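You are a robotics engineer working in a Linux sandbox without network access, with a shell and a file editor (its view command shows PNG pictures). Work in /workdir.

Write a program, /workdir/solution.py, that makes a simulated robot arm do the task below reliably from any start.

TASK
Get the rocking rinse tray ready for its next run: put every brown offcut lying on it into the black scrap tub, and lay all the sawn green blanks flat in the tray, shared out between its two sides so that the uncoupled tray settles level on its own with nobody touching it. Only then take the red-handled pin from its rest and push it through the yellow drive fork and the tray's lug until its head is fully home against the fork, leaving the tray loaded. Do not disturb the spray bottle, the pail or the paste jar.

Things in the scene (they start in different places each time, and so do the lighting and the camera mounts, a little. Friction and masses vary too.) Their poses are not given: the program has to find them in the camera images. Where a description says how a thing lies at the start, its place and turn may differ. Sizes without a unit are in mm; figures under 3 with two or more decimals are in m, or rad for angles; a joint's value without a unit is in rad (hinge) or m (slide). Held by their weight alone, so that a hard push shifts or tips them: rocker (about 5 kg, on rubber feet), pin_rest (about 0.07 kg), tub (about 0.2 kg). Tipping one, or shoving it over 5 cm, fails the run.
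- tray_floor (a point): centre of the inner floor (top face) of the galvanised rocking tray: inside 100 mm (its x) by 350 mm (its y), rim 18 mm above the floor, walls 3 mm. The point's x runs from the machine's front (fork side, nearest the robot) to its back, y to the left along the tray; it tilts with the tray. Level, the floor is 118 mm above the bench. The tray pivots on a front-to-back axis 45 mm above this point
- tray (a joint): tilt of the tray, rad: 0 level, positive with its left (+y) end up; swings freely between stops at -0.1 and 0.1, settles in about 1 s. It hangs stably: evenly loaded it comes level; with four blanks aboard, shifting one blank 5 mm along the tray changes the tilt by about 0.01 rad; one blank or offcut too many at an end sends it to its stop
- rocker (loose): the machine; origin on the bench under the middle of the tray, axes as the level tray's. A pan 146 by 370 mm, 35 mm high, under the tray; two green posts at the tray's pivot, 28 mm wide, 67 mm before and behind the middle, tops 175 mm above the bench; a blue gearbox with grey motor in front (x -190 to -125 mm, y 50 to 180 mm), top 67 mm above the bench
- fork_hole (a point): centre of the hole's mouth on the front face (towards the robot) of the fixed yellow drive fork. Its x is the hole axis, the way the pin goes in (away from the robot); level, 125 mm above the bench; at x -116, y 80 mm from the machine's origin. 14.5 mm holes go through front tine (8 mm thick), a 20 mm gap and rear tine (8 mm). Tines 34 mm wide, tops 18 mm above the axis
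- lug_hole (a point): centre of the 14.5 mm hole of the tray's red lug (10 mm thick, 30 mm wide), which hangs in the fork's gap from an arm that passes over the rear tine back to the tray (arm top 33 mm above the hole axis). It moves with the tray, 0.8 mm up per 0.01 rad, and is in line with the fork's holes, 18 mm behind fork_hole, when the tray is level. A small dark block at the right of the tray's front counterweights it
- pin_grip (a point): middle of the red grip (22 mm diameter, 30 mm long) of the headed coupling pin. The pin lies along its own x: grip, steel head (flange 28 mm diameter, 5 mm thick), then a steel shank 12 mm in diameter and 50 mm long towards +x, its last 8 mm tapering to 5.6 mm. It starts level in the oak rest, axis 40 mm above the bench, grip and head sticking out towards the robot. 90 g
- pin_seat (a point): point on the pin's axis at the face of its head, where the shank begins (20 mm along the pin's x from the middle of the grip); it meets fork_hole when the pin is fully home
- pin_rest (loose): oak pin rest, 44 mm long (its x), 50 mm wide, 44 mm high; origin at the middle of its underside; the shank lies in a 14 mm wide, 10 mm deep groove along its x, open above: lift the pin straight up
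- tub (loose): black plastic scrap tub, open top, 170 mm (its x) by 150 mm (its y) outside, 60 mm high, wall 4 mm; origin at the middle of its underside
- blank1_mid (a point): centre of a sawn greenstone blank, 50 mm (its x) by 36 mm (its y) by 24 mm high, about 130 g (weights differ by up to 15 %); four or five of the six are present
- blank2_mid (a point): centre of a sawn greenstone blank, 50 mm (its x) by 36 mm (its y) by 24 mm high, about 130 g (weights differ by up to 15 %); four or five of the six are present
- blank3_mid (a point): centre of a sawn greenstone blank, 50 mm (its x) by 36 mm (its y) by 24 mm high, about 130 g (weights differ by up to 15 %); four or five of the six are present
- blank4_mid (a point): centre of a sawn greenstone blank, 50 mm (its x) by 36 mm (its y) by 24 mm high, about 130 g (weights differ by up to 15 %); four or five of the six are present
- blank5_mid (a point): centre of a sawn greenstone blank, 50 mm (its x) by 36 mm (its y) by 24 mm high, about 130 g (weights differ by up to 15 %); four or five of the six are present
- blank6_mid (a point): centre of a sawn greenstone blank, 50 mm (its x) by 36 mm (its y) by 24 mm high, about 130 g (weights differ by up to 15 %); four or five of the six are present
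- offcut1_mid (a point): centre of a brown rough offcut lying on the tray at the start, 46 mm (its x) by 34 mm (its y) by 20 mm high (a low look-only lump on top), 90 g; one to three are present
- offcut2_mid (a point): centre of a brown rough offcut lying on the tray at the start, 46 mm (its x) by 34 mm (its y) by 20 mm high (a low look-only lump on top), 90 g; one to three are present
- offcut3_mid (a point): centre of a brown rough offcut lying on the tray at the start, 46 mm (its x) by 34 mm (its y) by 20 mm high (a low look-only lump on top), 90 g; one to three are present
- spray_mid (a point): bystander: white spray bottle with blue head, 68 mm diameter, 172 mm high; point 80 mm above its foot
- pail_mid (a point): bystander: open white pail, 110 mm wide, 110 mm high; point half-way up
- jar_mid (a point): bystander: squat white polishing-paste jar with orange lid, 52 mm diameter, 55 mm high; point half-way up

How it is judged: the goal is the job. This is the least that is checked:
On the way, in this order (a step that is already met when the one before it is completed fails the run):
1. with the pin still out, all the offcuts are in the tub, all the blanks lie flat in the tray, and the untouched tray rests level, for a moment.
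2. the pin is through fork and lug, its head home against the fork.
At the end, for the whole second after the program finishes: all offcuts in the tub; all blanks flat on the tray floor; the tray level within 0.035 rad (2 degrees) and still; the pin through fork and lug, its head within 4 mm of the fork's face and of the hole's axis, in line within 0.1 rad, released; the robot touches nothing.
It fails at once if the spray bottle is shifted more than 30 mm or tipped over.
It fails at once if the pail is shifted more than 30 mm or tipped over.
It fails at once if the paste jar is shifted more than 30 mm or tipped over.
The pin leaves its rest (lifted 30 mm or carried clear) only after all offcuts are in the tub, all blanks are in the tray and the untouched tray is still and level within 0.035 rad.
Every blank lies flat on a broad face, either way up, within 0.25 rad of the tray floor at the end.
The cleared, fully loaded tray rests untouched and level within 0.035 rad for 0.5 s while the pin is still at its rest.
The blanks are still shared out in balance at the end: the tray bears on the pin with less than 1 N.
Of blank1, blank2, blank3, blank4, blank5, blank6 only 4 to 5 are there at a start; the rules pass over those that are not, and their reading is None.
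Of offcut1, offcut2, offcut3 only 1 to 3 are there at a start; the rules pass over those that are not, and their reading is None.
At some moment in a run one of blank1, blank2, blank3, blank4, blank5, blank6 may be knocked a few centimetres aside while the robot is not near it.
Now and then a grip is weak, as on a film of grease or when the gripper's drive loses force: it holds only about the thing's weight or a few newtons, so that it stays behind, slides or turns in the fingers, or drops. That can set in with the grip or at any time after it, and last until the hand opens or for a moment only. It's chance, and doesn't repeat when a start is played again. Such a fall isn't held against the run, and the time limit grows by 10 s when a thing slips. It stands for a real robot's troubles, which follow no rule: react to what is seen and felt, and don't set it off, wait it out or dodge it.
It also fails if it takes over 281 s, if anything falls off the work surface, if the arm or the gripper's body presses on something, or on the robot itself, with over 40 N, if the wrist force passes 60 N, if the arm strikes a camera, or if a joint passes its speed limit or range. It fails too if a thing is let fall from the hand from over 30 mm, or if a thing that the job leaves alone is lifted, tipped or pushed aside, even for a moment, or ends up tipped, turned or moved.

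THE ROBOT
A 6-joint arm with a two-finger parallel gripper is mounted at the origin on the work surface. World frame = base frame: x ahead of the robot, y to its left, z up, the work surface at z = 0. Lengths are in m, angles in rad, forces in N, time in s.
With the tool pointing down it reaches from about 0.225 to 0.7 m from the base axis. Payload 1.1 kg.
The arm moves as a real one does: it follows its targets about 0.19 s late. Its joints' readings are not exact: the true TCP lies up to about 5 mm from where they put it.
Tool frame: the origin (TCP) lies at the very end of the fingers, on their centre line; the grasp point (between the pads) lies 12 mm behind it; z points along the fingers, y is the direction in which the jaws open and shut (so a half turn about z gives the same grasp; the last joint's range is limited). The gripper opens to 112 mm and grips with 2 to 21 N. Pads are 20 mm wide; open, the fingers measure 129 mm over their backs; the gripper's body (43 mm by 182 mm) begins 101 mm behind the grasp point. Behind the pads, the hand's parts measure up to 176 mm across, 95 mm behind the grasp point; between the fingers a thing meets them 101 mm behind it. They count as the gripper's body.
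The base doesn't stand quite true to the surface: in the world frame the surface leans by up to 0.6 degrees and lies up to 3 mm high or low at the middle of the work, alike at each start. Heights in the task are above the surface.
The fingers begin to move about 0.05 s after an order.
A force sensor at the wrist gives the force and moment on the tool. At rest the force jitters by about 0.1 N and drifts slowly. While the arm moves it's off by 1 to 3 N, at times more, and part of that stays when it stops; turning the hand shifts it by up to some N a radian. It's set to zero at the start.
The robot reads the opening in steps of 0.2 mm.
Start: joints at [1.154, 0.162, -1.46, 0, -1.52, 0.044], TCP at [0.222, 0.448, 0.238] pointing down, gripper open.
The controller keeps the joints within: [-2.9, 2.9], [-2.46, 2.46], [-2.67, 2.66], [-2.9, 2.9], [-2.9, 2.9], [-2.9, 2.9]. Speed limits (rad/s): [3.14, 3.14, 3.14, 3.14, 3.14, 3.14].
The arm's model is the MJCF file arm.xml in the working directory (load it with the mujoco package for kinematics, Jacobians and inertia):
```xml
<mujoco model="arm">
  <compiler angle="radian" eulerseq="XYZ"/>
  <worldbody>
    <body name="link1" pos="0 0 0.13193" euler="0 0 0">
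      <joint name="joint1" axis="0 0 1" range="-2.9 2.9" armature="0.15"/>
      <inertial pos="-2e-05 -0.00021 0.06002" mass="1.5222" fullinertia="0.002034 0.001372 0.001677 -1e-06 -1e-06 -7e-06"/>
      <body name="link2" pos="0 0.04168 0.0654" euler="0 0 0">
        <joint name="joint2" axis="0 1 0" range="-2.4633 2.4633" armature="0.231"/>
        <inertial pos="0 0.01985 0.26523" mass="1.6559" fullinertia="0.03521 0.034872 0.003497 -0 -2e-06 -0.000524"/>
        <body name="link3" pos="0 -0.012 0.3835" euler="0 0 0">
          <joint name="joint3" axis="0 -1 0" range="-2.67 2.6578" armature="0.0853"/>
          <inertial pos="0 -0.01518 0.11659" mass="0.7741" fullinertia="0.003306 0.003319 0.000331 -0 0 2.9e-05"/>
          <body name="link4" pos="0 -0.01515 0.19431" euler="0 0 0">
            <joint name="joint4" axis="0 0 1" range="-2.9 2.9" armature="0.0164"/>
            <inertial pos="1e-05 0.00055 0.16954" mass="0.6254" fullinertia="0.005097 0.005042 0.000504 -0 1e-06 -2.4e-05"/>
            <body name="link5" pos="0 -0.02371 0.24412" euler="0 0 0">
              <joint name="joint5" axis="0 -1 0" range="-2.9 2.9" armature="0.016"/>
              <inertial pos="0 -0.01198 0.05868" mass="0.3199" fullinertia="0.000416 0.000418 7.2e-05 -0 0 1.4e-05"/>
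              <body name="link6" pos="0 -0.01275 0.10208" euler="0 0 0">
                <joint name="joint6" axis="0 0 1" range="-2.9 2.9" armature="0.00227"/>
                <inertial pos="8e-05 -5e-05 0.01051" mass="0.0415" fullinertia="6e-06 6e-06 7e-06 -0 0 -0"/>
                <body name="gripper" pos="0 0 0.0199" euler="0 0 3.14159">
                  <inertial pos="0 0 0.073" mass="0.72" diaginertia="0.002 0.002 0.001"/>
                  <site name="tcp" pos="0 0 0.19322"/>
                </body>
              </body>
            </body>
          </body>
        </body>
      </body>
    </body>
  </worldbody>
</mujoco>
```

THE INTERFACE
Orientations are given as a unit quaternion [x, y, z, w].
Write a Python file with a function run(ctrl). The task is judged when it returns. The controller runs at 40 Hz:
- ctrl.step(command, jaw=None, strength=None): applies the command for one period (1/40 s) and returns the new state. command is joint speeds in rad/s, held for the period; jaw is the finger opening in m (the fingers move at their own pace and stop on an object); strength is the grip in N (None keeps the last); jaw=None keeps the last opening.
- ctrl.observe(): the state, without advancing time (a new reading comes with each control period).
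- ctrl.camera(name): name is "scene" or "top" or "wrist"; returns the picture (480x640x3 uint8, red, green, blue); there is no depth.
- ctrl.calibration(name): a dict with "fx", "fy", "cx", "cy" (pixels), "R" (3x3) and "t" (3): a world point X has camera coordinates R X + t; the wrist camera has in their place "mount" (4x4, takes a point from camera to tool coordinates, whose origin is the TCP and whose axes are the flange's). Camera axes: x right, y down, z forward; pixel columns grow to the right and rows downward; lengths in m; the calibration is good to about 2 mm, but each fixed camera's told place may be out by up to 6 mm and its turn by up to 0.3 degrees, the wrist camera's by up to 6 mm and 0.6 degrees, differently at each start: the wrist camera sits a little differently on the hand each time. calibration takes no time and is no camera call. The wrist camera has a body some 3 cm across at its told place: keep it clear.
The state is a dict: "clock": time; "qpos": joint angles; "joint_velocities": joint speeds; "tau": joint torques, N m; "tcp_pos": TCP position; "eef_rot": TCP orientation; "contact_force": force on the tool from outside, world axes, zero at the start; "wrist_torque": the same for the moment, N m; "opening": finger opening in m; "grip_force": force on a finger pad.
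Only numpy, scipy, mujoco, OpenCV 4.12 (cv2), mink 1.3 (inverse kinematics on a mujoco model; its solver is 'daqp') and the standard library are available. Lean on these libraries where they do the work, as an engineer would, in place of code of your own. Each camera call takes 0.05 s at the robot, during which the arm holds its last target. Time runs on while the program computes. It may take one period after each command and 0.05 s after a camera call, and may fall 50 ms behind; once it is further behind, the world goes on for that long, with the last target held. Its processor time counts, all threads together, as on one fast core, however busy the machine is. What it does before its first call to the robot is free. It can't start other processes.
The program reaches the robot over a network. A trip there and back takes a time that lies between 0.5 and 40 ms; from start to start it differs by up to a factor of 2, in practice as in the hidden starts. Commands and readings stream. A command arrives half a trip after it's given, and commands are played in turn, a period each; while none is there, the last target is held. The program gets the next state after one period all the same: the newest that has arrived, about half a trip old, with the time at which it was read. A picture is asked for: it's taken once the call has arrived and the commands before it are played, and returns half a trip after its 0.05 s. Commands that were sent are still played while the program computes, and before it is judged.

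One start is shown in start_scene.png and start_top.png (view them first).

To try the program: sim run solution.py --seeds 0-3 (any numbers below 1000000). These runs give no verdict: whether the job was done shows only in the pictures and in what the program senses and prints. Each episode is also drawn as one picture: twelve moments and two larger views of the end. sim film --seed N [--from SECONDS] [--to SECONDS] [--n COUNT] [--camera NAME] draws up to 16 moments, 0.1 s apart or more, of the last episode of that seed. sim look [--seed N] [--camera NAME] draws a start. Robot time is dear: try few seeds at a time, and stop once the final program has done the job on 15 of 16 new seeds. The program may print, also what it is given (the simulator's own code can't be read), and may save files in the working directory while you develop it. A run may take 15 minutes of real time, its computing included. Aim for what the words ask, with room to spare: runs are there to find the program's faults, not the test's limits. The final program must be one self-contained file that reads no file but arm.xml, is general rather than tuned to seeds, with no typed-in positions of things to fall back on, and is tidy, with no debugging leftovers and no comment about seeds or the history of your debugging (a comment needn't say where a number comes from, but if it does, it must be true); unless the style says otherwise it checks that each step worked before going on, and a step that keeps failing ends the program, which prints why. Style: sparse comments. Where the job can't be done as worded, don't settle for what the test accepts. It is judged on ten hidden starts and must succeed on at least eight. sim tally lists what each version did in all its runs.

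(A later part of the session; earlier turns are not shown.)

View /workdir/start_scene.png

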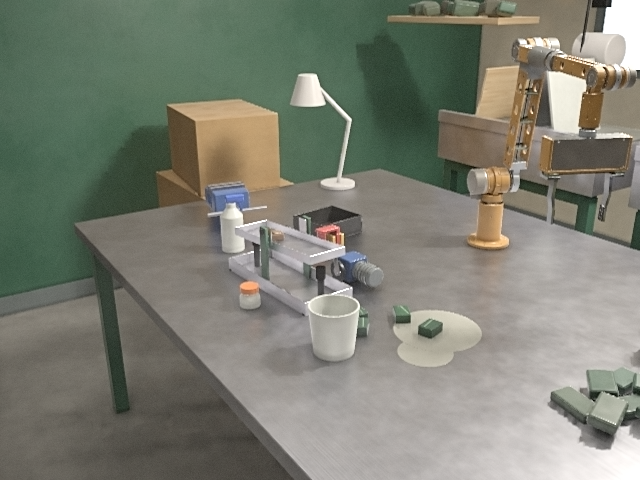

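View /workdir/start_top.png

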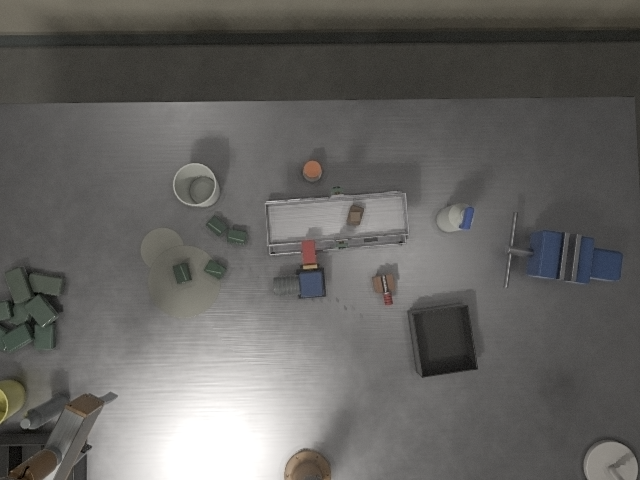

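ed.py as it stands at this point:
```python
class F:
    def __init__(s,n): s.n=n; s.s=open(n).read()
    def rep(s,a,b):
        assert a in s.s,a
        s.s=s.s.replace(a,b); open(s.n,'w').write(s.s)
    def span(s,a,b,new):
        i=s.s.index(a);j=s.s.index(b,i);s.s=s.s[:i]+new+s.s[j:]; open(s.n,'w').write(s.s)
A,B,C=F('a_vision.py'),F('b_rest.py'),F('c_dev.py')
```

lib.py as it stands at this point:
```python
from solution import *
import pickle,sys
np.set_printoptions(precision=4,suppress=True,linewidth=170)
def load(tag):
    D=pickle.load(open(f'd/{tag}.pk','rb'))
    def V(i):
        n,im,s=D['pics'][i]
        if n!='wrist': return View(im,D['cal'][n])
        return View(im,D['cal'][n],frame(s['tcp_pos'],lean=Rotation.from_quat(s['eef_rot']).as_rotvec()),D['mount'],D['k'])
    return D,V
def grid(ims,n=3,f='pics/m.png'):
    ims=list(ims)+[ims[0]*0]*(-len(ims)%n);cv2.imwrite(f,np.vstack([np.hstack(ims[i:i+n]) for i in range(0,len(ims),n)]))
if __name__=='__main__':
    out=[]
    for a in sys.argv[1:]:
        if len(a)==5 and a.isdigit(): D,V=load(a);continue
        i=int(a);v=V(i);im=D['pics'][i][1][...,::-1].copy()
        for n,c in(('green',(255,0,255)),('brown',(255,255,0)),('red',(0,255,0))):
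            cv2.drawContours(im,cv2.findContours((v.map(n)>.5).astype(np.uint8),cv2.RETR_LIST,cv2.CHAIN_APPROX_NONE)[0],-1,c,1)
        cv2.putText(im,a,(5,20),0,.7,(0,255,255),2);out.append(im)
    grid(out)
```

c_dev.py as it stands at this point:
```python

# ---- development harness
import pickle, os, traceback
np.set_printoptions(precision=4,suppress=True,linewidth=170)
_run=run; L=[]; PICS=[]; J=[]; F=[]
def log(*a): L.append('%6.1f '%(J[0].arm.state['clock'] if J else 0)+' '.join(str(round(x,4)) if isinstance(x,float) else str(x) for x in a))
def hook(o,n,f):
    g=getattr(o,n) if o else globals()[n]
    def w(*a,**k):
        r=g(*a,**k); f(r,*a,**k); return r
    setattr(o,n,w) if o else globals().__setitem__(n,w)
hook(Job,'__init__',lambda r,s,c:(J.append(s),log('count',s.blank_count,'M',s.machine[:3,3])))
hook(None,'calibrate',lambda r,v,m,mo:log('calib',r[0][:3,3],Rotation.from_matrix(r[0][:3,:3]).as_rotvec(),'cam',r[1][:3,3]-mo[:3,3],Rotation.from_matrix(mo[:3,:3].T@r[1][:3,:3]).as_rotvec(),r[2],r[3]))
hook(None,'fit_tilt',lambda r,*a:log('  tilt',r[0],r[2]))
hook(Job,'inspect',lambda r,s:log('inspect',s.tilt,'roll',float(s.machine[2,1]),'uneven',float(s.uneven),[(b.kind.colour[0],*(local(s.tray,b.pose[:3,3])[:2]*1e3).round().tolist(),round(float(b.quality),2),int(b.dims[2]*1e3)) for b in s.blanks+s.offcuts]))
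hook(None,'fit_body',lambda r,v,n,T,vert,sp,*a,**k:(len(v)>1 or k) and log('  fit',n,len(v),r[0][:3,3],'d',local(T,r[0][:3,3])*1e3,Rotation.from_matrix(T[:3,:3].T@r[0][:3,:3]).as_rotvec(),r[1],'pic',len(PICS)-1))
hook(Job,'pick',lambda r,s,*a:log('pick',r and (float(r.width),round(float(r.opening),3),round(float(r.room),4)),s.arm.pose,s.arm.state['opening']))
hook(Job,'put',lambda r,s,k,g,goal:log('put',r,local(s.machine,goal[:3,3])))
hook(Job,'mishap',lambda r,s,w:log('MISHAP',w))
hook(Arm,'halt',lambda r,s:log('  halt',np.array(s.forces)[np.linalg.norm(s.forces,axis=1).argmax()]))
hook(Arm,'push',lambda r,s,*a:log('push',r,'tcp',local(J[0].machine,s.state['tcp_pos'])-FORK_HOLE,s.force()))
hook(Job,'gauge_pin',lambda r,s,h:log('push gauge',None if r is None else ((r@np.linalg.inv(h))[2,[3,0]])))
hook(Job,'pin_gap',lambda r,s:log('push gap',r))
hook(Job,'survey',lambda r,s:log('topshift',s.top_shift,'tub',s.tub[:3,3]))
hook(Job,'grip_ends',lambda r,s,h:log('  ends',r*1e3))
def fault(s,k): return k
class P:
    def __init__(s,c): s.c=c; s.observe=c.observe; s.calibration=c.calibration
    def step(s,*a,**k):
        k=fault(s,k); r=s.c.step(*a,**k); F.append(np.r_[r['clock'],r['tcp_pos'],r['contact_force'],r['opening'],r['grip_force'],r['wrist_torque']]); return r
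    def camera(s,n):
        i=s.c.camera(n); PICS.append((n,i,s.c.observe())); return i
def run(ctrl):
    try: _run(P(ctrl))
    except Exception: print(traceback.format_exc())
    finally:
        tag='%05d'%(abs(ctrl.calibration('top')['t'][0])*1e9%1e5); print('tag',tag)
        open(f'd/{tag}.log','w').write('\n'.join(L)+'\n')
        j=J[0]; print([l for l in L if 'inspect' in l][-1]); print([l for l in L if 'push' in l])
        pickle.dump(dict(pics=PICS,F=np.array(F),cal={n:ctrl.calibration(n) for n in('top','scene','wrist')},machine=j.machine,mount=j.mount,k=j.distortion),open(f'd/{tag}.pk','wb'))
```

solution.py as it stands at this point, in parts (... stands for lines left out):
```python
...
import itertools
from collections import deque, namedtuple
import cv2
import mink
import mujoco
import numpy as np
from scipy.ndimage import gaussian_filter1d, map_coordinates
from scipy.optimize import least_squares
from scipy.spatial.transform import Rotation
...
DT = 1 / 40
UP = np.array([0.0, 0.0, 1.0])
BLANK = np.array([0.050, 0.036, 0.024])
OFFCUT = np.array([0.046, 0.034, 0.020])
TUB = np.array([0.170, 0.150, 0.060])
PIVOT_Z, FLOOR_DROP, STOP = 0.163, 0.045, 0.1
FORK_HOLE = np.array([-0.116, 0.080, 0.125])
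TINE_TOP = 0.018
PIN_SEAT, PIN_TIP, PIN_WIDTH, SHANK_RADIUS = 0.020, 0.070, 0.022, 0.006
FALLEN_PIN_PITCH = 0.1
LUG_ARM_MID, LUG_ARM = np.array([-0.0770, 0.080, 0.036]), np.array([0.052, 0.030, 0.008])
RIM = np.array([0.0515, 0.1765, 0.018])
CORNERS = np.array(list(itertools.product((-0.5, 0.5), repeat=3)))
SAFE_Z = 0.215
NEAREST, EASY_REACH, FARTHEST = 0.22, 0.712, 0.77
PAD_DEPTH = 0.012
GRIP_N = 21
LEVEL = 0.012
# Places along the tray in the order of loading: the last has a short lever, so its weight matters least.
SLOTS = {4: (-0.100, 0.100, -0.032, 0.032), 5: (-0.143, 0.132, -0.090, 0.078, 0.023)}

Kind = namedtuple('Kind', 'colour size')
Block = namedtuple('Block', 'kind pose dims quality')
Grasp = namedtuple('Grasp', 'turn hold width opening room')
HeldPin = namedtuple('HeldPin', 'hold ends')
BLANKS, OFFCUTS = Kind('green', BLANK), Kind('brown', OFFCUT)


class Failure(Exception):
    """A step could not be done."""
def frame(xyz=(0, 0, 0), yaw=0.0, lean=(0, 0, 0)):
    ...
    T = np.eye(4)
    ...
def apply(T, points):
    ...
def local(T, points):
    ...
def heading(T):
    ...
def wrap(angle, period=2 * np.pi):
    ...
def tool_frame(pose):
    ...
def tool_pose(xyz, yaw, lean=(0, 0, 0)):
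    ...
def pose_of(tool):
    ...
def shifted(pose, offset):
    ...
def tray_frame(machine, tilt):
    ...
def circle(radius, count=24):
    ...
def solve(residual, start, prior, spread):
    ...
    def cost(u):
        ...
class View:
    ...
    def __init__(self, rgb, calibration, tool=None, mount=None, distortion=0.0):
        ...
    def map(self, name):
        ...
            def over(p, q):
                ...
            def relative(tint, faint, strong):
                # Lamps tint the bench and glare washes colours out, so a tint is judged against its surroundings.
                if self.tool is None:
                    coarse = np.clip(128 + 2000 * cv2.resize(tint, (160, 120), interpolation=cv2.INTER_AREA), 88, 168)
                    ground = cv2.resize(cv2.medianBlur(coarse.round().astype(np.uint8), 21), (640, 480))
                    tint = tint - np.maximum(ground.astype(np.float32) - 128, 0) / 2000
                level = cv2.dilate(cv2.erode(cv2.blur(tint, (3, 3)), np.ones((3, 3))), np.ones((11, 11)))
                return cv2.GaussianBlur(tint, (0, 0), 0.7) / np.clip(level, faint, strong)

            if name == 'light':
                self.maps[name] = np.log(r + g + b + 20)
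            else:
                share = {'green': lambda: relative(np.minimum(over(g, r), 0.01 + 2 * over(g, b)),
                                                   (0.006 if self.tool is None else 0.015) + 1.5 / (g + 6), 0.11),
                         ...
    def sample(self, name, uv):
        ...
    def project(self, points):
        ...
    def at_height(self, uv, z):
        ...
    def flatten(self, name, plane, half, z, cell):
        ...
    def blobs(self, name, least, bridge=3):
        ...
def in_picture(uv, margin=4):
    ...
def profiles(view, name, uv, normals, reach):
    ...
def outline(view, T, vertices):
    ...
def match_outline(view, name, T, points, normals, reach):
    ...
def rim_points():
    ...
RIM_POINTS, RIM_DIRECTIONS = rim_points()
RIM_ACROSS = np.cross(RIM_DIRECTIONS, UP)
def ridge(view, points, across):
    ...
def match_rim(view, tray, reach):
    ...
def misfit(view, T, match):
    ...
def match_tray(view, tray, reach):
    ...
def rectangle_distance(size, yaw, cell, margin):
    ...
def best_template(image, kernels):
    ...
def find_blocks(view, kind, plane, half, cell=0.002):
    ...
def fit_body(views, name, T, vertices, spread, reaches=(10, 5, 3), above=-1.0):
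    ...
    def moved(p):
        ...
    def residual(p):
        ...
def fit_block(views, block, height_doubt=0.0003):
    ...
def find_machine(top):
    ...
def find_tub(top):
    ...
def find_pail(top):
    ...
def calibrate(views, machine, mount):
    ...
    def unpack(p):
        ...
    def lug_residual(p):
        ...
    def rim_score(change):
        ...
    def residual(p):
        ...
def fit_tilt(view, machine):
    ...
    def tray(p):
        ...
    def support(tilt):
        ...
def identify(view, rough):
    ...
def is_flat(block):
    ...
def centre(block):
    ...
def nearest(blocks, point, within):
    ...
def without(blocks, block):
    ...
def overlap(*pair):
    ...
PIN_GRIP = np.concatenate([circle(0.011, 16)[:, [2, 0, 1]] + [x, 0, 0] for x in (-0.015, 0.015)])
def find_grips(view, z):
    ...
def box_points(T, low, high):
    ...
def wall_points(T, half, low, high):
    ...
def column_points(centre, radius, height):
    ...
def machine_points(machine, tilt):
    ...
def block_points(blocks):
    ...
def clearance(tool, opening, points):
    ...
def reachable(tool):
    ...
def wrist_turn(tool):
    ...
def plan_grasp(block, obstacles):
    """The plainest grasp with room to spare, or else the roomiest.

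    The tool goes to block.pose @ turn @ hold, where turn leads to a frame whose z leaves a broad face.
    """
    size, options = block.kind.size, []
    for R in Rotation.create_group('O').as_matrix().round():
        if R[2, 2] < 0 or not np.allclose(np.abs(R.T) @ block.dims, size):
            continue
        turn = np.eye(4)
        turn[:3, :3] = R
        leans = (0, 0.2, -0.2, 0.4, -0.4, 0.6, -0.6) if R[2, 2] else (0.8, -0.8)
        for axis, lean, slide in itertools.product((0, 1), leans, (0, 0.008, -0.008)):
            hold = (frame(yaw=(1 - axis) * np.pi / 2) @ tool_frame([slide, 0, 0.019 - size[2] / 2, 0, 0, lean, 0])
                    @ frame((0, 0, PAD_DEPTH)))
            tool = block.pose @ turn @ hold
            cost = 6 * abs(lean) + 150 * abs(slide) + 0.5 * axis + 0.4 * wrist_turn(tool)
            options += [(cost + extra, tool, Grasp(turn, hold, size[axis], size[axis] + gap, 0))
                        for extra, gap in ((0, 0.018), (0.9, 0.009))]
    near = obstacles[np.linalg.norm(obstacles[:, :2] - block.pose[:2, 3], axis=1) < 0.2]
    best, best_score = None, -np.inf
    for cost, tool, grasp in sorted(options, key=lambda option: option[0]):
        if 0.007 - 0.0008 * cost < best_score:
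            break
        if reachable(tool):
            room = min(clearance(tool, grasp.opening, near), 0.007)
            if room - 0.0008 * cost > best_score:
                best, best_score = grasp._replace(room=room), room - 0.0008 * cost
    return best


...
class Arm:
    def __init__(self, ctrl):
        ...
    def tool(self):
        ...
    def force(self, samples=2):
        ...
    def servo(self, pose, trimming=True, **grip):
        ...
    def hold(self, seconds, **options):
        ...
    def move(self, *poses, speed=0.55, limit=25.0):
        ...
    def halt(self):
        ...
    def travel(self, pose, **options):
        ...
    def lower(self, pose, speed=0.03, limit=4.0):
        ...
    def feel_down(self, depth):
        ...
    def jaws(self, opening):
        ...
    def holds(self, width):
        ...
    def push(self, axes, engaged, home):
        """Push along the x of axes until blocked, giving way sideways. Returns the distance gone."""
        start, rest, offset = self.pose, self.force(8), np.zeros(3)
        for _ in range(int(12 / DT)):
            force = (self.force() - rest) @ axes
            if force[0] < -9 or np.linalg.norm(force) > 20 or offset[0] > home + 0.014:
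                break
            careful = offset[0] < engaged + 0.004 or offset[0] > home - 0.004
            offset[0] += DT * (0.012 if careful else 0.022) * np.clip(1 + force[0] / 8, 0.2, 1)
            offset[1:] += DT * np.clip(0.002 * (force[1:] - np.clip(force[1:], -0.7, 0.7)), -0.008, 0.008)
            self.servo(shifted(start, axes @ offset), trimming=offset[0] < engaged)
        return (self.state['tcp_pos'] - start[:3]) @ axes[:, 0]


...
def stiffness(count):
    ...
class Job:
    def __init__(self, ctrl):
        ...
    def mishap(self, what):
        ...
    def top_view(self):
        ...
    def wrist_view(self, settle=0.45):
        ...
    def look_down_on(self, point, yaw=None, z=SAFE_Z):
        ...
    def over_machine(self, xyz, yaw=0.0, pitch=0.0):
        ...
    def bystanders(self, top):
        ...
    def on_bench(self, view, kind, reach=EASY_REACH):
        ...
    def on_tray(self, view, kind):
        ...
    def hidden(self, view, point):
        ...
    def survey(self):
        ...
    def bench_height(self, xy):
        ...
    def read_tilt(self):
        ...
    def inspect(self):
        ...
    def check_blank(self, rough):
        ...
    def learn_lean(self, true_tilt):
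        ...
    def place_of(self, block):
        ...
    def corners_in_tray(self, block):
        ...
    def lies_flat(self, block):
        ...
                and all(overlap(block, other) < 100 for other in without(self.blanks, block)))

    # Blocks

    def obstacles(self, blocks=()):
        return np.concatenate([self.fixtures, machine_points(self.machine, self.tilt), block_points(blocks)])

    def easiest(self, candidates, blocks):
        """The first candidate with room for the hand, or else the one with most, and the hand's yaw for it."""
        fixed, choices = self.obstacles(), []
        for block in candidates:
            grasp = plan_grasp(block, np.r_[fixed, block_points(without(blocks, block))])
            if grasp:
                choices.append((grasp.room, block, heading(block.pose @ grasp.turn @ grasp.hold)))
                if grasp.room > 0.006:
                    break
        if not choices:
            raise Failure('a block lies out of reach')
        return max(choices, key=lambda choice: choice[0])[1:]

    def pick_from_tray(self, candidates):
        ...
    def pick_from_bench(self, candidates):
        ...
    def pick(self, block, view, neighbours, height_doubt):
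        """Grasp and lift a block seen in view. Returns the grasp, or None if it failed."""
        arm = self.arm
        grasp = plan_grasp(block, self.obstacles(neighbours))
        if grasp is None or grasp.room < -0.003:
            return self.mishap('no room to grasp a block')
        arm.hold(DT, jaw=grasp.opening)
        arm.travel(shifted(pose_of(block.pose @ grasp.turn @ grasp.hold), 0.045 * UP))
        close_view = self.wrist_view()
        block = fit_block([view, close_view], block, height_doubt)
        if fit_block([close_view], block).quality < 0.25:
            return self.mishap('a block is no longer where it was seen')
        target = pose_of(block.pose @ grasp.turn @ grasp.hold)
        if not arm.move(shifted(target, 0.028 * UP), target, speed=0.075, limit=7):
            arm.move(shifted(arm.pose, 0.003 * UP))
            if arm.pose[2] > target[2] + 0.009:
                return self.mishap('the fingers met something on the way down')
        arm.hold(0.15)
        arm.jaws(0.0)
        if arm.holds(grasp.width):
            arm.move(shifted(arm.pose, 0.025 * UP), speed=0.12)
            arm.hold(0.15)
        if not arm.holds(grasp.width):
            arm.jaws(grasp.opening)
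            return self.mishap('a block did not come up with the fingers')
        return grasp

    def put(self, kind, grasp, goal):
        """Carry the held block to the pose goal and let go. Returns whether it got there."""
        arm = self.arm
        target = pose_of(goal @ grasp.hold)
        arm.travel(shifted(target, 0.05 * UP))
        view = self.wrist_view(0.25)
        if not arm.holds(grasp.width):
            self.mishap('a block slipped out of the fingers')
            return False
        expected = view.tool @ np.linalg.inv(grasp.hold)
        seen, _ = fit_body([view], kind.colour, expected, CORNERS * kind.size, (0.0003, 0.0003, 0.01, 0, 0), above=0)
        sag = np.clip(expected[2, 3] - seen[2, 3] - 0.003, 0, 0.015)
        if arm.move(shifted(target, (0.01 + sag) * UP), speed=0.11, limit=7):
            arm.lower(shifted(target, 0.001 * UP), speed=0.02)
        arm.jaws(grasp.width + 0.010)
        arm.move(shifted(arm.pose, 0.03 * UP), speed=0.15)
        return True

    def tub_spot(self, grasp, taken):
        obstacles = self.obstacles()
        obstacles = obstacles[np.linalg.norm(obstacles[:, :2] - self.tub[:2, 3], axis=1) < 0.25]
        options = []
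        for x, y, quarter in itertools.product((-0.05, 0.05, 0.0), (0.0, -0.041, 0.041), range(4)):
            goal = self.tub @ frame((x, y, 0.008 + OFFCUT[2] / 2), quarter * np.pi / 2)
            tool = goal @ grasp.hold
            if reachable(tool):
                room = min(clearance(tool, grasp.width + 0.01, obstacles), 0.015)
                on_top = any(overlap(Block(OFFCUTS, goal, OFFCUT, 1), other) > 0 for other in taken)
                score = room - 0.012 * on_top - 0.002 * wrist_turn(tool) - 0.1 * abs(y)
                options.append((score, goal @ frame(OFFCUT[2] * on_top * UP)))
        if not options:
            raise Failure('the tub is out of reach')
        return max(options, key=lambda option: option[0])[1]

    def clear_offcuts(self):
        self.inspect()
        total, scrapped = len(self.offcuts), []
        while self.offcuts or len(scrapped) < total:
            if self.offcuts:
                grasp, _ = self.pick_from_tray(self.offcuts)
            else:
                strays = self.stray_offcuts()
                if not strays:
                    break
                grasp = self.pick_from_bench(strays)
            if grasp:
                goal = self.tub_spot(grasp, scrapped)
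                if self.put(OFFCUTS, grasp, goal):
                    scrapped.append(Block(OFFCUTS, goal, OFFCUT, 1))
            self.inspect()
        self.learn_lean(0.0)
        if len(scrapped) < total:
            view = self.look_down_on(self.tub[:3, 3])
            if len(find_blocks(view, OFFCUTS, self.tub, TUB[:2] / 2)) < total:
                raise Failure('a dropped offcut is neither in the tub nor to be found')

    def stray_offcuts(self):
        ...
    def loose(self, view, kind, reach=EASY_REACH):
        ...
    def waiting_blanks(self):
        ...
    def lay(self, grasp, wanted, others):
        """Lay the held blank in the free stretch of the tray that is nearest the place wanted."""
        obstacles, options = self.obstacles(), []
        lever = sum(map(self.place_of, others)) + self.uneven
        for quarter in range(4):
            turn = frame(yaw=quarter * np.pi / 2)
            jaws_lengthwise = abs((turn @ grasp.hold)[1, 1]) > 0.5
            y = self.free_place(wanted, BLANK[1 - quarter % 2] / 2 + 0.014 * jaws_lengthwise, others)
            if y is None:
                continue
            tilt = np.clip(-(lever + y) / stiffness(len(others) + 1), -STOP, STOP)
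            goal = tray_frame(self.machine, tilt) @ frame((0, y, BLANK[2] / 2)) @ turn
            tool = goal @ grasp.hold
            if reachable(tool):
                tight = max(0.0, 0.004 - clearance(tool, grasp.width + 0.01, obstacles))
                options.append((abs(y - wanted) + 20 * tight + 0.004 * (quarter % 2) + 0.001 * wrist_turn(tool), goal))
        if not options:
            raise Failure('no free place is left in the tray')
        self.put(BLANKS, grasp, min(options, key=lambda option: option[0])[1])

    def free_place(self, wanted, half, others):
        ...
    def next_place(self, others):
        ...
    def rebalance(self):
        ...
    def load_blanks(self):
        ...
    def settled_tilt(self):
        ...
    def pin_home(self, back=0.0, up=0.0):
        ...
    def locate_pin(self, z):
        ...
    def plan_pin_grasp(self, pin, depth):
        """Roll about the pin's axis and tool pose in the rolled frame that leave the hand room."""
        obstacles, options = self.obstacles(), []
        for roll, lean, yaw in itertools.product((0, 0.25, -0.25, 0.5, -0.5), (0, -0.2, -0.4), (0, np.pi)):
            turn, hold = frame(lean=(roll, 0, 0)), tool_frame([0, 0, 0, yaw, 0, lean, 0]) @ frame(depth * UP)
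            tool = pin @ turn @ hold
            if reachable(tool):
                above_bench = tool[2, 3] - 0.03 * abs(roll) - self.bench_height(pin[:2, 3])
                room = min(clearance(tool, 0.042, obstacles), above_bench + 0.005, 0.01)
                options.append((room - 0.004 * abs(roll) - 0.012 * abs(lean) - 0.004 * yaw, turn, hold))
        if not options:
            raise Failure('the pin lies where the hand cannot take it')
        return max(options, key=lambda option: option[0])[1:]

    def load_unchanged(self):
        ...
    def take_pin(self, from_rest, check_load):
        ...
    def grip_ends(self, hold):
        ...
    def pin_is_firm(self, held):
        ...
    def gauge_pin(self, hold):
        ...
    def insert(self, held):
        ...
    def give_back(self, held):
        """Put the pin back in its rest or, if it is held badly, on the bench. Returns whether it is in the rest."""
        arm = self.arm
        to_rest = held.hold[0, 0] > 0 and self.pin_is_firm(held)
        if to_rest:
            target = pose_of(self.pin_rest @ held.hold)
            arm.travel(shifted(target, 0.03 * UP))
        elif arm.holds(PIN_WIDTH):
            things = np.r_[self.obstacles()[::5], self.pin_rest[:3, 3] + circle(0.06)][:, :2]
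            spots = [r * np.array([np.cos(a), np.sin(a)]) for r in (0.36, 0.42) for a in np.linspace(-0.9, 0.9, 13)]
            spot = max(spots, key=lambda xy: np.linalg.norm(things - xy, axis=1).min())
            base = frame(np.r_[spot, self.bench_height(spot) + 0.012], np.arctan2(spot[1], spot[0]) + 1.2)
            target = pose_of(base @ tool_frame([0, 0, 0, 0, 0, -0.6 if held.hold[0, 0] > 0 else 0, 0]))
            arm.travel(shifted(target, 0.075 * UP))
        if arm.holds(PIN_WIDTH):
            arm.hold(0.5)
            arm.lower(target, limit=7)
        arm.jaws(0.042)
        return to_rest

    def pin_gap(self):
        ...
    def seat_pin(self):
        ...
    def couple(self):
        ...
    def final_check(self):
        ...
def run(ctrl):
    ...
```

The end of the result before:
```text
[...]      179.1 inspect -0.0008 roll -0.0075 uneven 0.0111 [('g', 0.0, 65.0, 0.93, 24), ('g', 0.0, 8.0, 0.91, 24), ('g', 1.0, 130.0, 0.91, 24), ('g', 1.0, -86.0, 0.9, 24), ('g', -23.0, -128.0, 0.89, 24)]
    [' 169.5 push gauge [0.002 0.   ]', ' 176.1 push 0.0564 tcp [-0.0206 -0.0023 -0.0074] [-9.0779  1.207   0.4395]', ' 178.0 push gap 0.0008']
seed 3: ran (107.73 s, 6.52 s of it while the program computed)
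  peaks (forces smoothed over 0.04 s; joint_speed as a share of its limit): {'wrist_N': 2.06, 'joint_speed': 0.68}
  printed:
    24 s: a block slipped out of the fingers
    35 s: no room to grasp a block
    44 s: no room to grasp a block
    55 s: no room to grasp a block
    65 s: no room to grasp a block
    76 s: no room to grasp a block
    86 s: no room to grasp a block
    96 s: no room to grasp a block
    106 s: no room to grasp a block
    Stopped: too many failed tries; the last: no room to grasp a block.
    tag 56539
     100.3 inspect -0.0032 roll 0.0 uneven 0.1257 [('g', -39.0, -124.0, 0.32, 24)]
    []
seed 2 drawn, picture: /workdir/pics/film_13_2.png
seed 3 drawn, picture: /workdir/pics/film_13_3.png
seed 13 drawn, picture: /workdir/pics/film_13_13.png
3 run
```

```bash
cd /workdir; ls -la d; wc -l solution.py; grep -v '  tilt' d/63303.log | grep -vE 'fit (green|brown) 1'; grep -v '  tilt' d/56539.log | head -20; python3 -c "
import cv2,numpy as np
cv2.imwrite('pics/z.png',np.vstack([cv2.imread(f'pics/film_13_{s}.png')[-450:] for s in (13,2,3)]))"
```

View /workdir/pics/z.png

```text
total 483624
drwxr-xr-x 2 agent agent     4096 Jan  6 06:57 .
drwxr-xr-x 4 agent agent     4096 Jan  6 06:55 ..
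-rw-r--r-- 1 agent agent     5884 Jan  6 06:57 02628.log
-rw-r--r-- 1 agent agent 67108864 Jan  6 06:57 02628.pk
-rw-r--r-- 1 agent agent 51173661 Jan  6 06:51 42895.pk
-rw-r--r-- 1 agent agent 46532904 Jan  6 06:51 44160.pk
-rw-r--r-- 1 agent agent 50292300 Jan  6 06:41 51616.pk
-rw-r--r-- 1 agent agent 47502585 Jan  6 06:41 55180.pk
-rw-r--r-- 1 agent agent     2589 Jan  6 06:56 56539.log
-rw-r--r-- 1 agent agent 50171244 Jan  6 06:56 56539.pk
-rw-r--r-- 1 agent agent     5401 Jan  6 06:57 63303.log
-rw-r--r-- 1 agent agent 67108864 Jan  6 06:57 63303.pk
-rw-r--r-- 1 agent agent 54886113 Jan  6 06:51 66177.pk
-rw-r--r-- 1 agent agent 46556136 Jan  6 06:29 89809.pk
-rw-r--r-- 1 agent agent 13425925 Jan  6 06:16 p1.pk
-rw-r--r-- 1 agent agent   426866 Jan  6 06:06 w0.png
1312 solution.py
   0.0 count 5 M [ 0.6437 -0.1615  0.    ]
   9.8 calib [ 0.6337 -0.1557 -0.0004] [ 0.0004  0.0053 -0.1207] cam [ 0.0054 -0.0029 -0.003 ] [-0.002   0.0023 -0.0024] 0.0104 98.0
   9.8 topshift [-0.0102  0.0047] tub [ 0.368  -0.396   0.0008]
  10.9 inspect 0.0682 roll 0.0 uneven 0.0 [('b', 7.0, -53.0, 0.86, 20)]
  13.1   fit brown 2 [ 0.6366 -0.2055  0.1231] d [ 0.231  -0.0687 -0.2876] [0.    0.    0.001] 0.8602 pic 7
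  15.2 pick (0.046, 0.064, 0.007) [ 0.6366 -0.2053  0.1451  0.1856  0.0685 -0.0024  0.    ] 0.0459
  17.1 FAULT end
  17.8 MISHAP a block slipped out of the fingers
  17.8 put False [-0.2349 -0.2705  0.018 ]
  20.1 inspect -0.0097 roll 0.0 uneven 0.0 []
  27.7 inspect -0.001 roll -0.0096 uneven 0.0 []
  31.7   fit green 2 [0.3503 0.3864 0.0074] d [-0.0532  0.2771 -0.931 ] [ 0.     -0.     -0.0053] 0.8866 pic 15
  33.8 pick (0.036, 0.054, 0.007) [0.3503 0.3864 0.0274 0.9659 0.     0.     0.    ] 0.0359
  35.5 FAULT end
  37.3 MISHAP a block slipped out of the fingers
  37.3 put False [-0.     -0.139   0.1159]
  39.5 inspect -0.0015 roll -0.0096 uneven 0.0 []
  44.0   fit green 2 [0.3645 0.323  0.0148] d [ 0.0045 -0.054  -0.2031] [-0.      0.     -0.0034] 0.9 pic 20
  46.0 pick (0.05, 0.068, 0.007) [ 0.3654  0.322   0.0312 -0.8375 -0.5727 -0.5159  0.    ] 0.0499
  51.4 put True [-0.     -0.139   0.1159]
  55.0 inspect 0.1012 roll -0.0085 uneven 0.0 [('g', 1.0, -142.0, 0.88, 24)]
  58.8   fit green 2 [0.4659 0.2574 0.0096] d [0.1021 0.1716 0.3627] [-0.      0.     -0.0044] 0.9348 pic 26
  60.8 pick (0.05, 0.068, 0.007) [0.4659 0.2574 0.0296 1.4338 0.     0.     0.    ] 0.0499
  65.0 put True [-0.      0.1322  0.133 ]
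  69.8 inspect -0.001 roll -0.0085 uneven -0.0017 [('g', 1.0, 130.0, 0.91, 24), ('g', -23.0, -128.0, 0.89, 24)]
  73.8   fit green 2 [0.3859 0.4376 0.0068] d [ 1.4495 -0.1883 -1.6294] [ 0.     -0.     -0.0006] 0.6452 pic 33
  75.9 pick (0.05, 0.068, 0.007) [ 0.3859  0.4376  0.0268 -0.4282  0.      0.      0.    ] 0.0499
  78.4 FAULT end
  79.3 MISHAP a block slipped out of the fingers
  79.3 put False [-0.     -0.0838  0.1214]
  81.5 inspect -0.0113 roll -0.0085 uneven 0.0028 [('g', 1.0, 130.0, 0.91, 24), ('g', -23.0, -128.0, 0.89, 24)]
  85.5   fit green 2 [0.5801 0.1517 0.0167] d [-0.2486 -0.2569  1.1622] [-0.      0.     -0.0011] 0.8111 pic 38
  87.5 pick (0.05, 0.068, 0.007) [ 0.581   0.1506  0.0331 -0.8812 -0.5946 -0.4904  0.    ] 0.0499
  92.8 put True [-0.     -0.0838  0.1214]
  96.3 inspect 0.1019 roll -0.0075 uneven 0.0028 [('g', 1.0, 130.0, 0.91, 24), ('g', 1.0, -86.0, 0.9, 24), ('g', -23.0, -128.0, 0.89, 24)]
 100.7   fit green 2 [0.5105 0.374  0.0067] d [ 1.0318 -0.2034 -1.877 ] [-0.      0.     -0.0004] 0.9247 pic 44
 102.7 pick (0.05, 0.068, 0.007) [ 0.5105  0.374   0.0267 -0.264   0.      0.      0.    ] 0.0499
 107.4 put True [0.     0.0693 0.1318]
 110.7 inspect 0.0194 roll -0.0075 uneven 0.0093 [('g', 0.0, 65.0, 0.93, 24), ('g', 1.0, 130.0, 0.91, 24), ('g', 1.0, -86.0, 0.9, 24), ('g', -23.0, -128.0, 0.89, 24)]
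 114.1   fit green 2 [0.5936 0.2966 0.0081] d [-0.0107  0.7845 -0.5274] [-0.     -0.      0.0037] 0.9485 pic 50
 116.1 pick (0.036, 0.054, 0.007) [0.5936 0.2966 0.0281 0.1214 0.     0.     0.    ] 0.0359
 120.7 put True [-0.      0.0095  0.13  ]
 123.0 inspect 0.0091 roll -0.0075 uneven 0.0059 [('g', 0.0, 65.0, 0.93, 24), ('g', 0.0, 8.0, 0.91, 24), ('g', 1.0, 130.0, 0.91, 24), ('g', 1.0, -86.0, 0.9, 24), ('g', -23.0, -128.0, 0.89, 24)]
 130.7   fit red 2 [ 0.402  -0.1414  0.0388] d [ 0.0701  0.0351 -1.7361] [ 0.     -0.     -0.0021] 0.7232 pic 58
 133.0   ends [-13.   14.6]
 134.1   ends [-13.   14.8]
 135.9   ends [22.6 29.8]
 135.9 MISHAP the pin slipped in the fingers
 136.0   ends [nan nan]
 136.2 FAULT end
 144.2   fit red 2 [ 0.3799 -0.0425  0.0132] d [0.0745 0.1041 0.1112] [0.     0.     0.0016] 0.9018 pic 66
 146.4   ends [-23.6  16.2]
 147.4   ends [-24.4  14.6]
 159.3   fit red 2 [0.2623 0.3264 0.0116] d [-0.0534  0.2591  0.2445] [-0.      0.     -0.0209] 0.6964 pic 71
 161.4   ends [-15.6  14.4]
 162.5   ends [-15.6  14.6]
 165.7   ends [-15.4  14.8]
 169.5   halt [-0.7364 -0.1305  0.2957]
 169.5 push gauge [0.002 0.   ]
 176.1 push 0.0564 tcp [-0.0206 -0.0023 -0.0074] [-9.0779  1.207   0.4395]
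 176.3   halt [-9.2005  1.2783  0.5607]
 178.0   fit red 1 [ 0.5677 -0.068   0.1542] d [ 0.1671 -2.2743  0.    ] [ 0.  0. -0.] 0.5745 pic 75
 178.0 push gap 0.0008
 179.1 inspect -0.0008 roll -0.0075 uneven 0.0111 [('g', 0.0, 65.0, 0.93, 24), ('g', 0.0, 8.0, 0.91, 24), ('g', 1.0, 130.0, 0.91, 24), ('g', 1.0, -86.0, 0.9, 24), ('g', -23.0, -128.0, 0.89, 24)]
   0.0 count 5 M [ 0.6659 -0.0472  0.    ]
   9.8 calib [ 0.6616 -0.0376 -0.0002] [ 0.     -0.0003  0.0313] cam [-0.0001 -0.0023  0.0016] [ 0.002   0.0074 -0.0015] -0.0013 114.5
   9.8 topshift [-0.0041  0.01  ] tub [ 0.364  -0.384  -0.0003]
  16.8 inspect -0.1052 roll 0.0 uneven 0.0 [('g', 21.0, -150.0, 0.37, 24), ('g', -29.0, -120.0, 0.31, 24), ('g', -31.0, -42.0, 0.28, 24), ('g', -38.0, 2.0, 0.26, 24), ('b', -11.0, 64.0, 0.85, 20)]
  19.4   fit brown 2 [0.649  0.0234 0.1201] d [ 0.6287 -0.2756 -0.8073] [-0.      0.     -0.0017] 0.8625 pic 13
  21.4 pick (0.046, 0.064, 0.007) [ 0.657   0.0229  0.1421 -0.019  -0.1051 -0.0037  0.    ] 0.0459
  23.4 FAULT end
  24.1 MISHAP a block slipped out of the fingers
  24.1 put False [-0.3083 -0.3369  0.018 ]
  28.5 inspect -0.0037 roll 0.0 uneven 0.1193 [('g', -29.0, -120.0, 0.31, 24), ('g', -38.0, 2.0, 0.26, 24)]
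  34.5 MISHAP no room to grasp a block
  34.5 pick None [ 0.405  -0.3875  0.215   0.      0.      0.      0.    ] 0.0005
  37.7 inspect -0.003 roll 0.0 uneven 0.2407 [('g', 20.0, -122.0, 0.32, 24), ('g', -29.0, -120.0, 0.31, 24), ('g', -38.0, 2.0, 0.26, 24)]
  44.3 MISHAP no room to grasp a block
  44.3 pick None [ 0.405  -0.3875  0.215   0.      0.      0.      0.    ] 0.0005
  49.5 inspect -0.0035 roll 0.0 uneven 0.1207 [('g', -35.0, -119.0, 0.29, 24)]
  55.5 MISHAP no room to grasp a block
  55.5 pick None [ 0.405  -0.3875  0.215   0.      0.      0.      0.    ] 0.0005
  58.7 inspect -0.0034 roll 0.0 uneven 0.1207 []
  65.1 MISHAP no room to grasp a block
```

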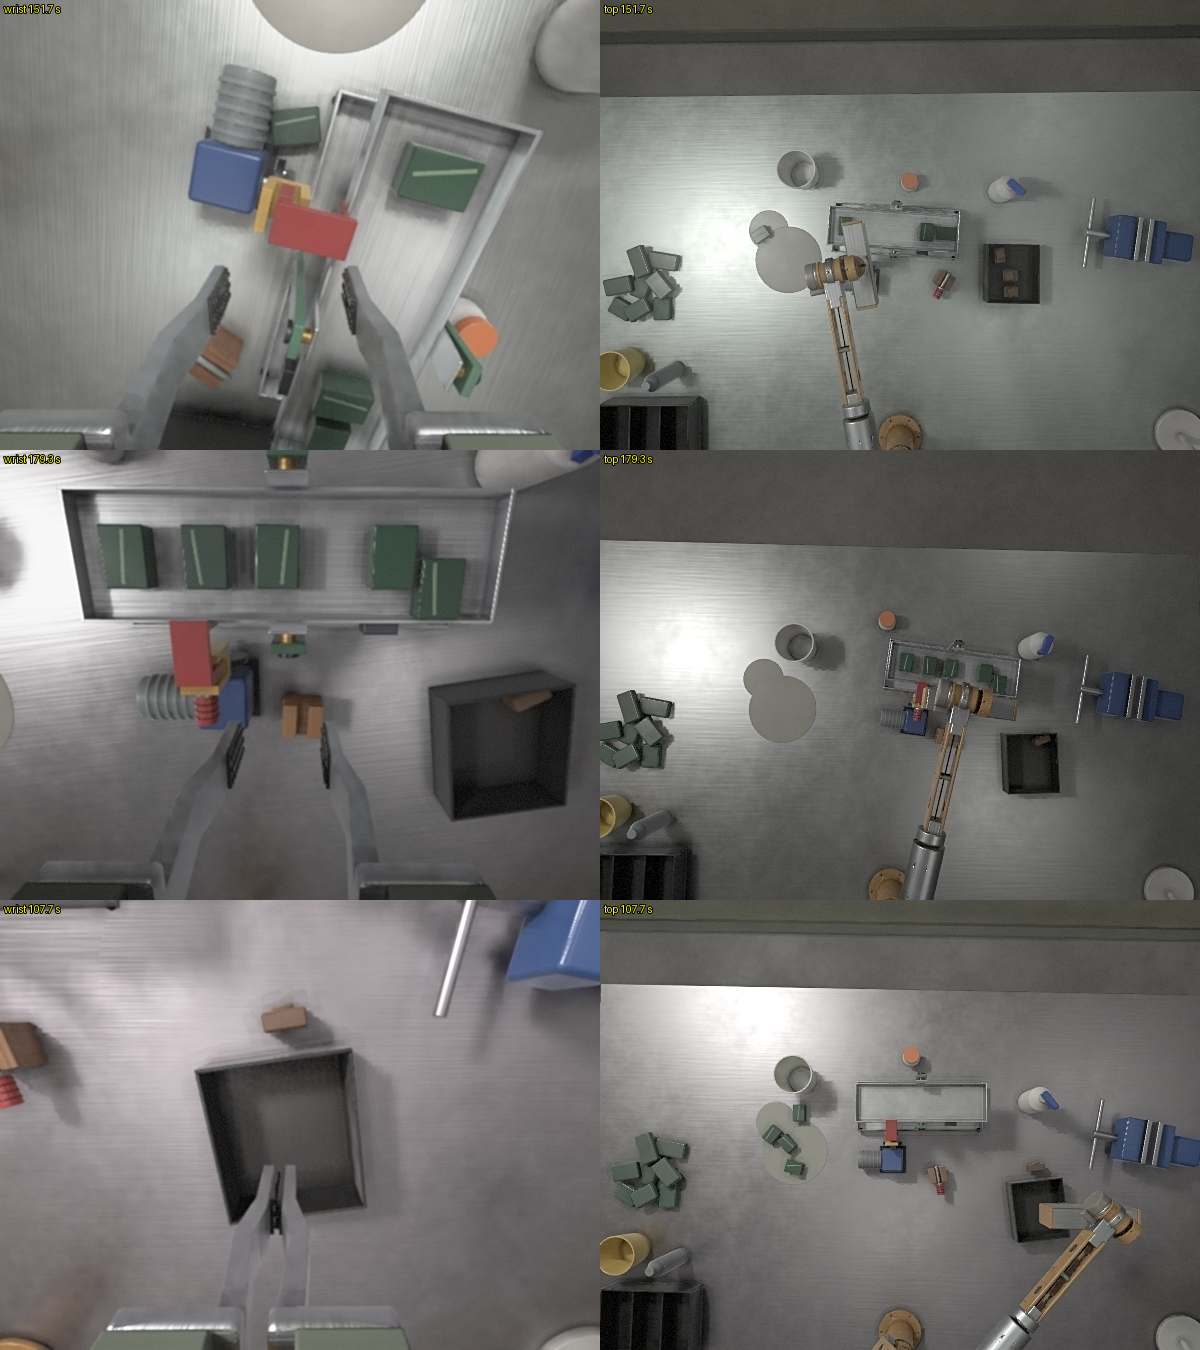

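```bash
cd /workdir; python3 - <<'E'
from ed import *
A.span("                if self.tool is None:\n                    coarse","                level =",'''                coarse = np.clip(128 + 2000 * cv2.resize(tint, (160, 120), interpolation=cv2.INTER_AREA), 88, 178)
                ground = cv2.medianBlur(coarse.round().astype(np.uint8), 21 if self.tool is None else 45)
                tint = tint - np.maximum(cv2.resize(ground, (640, 480)).astype(np.float32) - 128, 0) / 2000
''')
A.rep("else 0.015)","else 0.022)")
A.rep("'turn hold width opening room'","'kind turn hold width opening room'")
B.rep("Grasp(turn, hold,","Grasp(block.kind, turn, hold,")
B.rep("0.019 - size[2] / 2","max(0.019, size[2] - 0.008) - size[2] / 2")
B.rep('''        grasp = plan_grasp(block, self.obstacles(neighbours))
''','''        obstacles = self.obstacles(neighbours)
        grasp = plan_grasp(block, obstacles)
        if not is_flat(block) and (block.kind is OFFCUTS or grasp is None or grasp.room < 0.002):
            grasp = plan_grasp(block._replace(kind=block.kind._replace(size=block.dims)), obstacles)
''')
B.rep('''    def put(self, kind, grasp, goal):
        """Carry the held block to the pose goal and let go. Returns whether it got there."""
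        arm = self.arm
''','''    def put(self, grasp, goal):
        """Carry the held block to the pose goal and let go. Returns whether it got there."""
        arm, kind = self.arm, grasp.kind
''')
B.rep("self.put(OFFCUTS, ","self.put(");B.rep("self.put(BLANKS, ","self.put(")
B.rep("0.008 + OFFCUT[2] / 2","0.008 + grasp.kind.size[2] / 2")
B.rep("Block(OFFCUTS, goal, OFFCUT, 1)","Block(OFFCUTS, goal, grasp.kind.size, 1)")
B.rep('''        obstacles, options = self.obstacles(), []
        lever =''','''        if grasp.kind is not BLANKS:  # Held on edge: set it down where there is room to turn it flat.
            spot = self.open_spot(-heading(grasp.hold)) @ frame((grasp.kind.size[2] / 2 + 0.002) * UP)
            self.put(grasp, spot)
            return
        obstacles, options = self.obstacles(), []
        lever =''')
B.rep("    def easiest(",'''    def open_spot(self, yaw):
        """The place on the bench that is farthest from everything, turned by yaw from its bearing."""
        top = self.top_view()
        loose = [centre(b) + circle(0.05) for kind in (BLANKS, OFFCUTS) for view in (self.first_top, top)
                 for b in self.on_bench(view, kind)]
        things = np.concatenate([self.obstacles()[::5], *loose])[:, :2]
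        spots = [r * np.array([np.cos(a), np.sin(a)]) for r in (0.36, 0.42) for a in np.linspace(-0.8, 0.8, 13)]
        spot = max(spots, key=lambda xy: np.linalg.norm(things - xy, axis=1).min())
        return frame(np.r_[spot, self.bench_height(spot)], np.arctan2(spot[1], spot[0]) + yaw)

    def easiest(''')
B.span("            things = np.r_[self.obstacles()[::5], self.pin_rest","            arm.travel(shifted(target, 0.075",'''            lean = -0.6 if held.hold[0, 0] > 0 else 0
            target = pose_of(self.open_spot(1.2) @ tool_frame([0, 0, 0.012, 0, 0, lean, 0]))
''')
B.rep('''            self.mishap('a block slipped out of the fingers')
''','''            self.mishap('a block slipped out of the fingers')
            if arm.state['opening'] > 0.01:
                arm.lower(target)
            arm.jaws(grasp.opening)
''')
B.rep("'a block slipped out of the fingers'","'a block slipped in the fingers'")
C.rep("lambda r,s,k,g,goal","lambda r,s,g,goal")
C.rep("pics=PICS,","pics=[(n,cv2.imencode('.png',i)[1],s) for n,i,s in PICS],")
L=F('lib.py');L.rep("    def V(i):","    D['pics']=[(n,i if i.ndim==3 else cv2.imdecode(i,1),s) for n,i,s in D['pics']]\n    def V(i):")
f=F('f1.py');f.rep("k is","k.kind is")
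E
sh mk; grep -n "def " solution.py | awk '{print $3}' | cut -d'(' -f1 | sort | uniq -d; wc -l a_vision.py b_rest.py; python3 lib.py 56539 5 6 15 55180 40 39 51616 42 66177 44 42 42895 25
```

View /workdir/pics/m.png

```text

T,
__init__
name,
points):
residual
tilt):
tray,
yaw,
  438 a_vision.py
  890 b_rest.py
 1328 total
```

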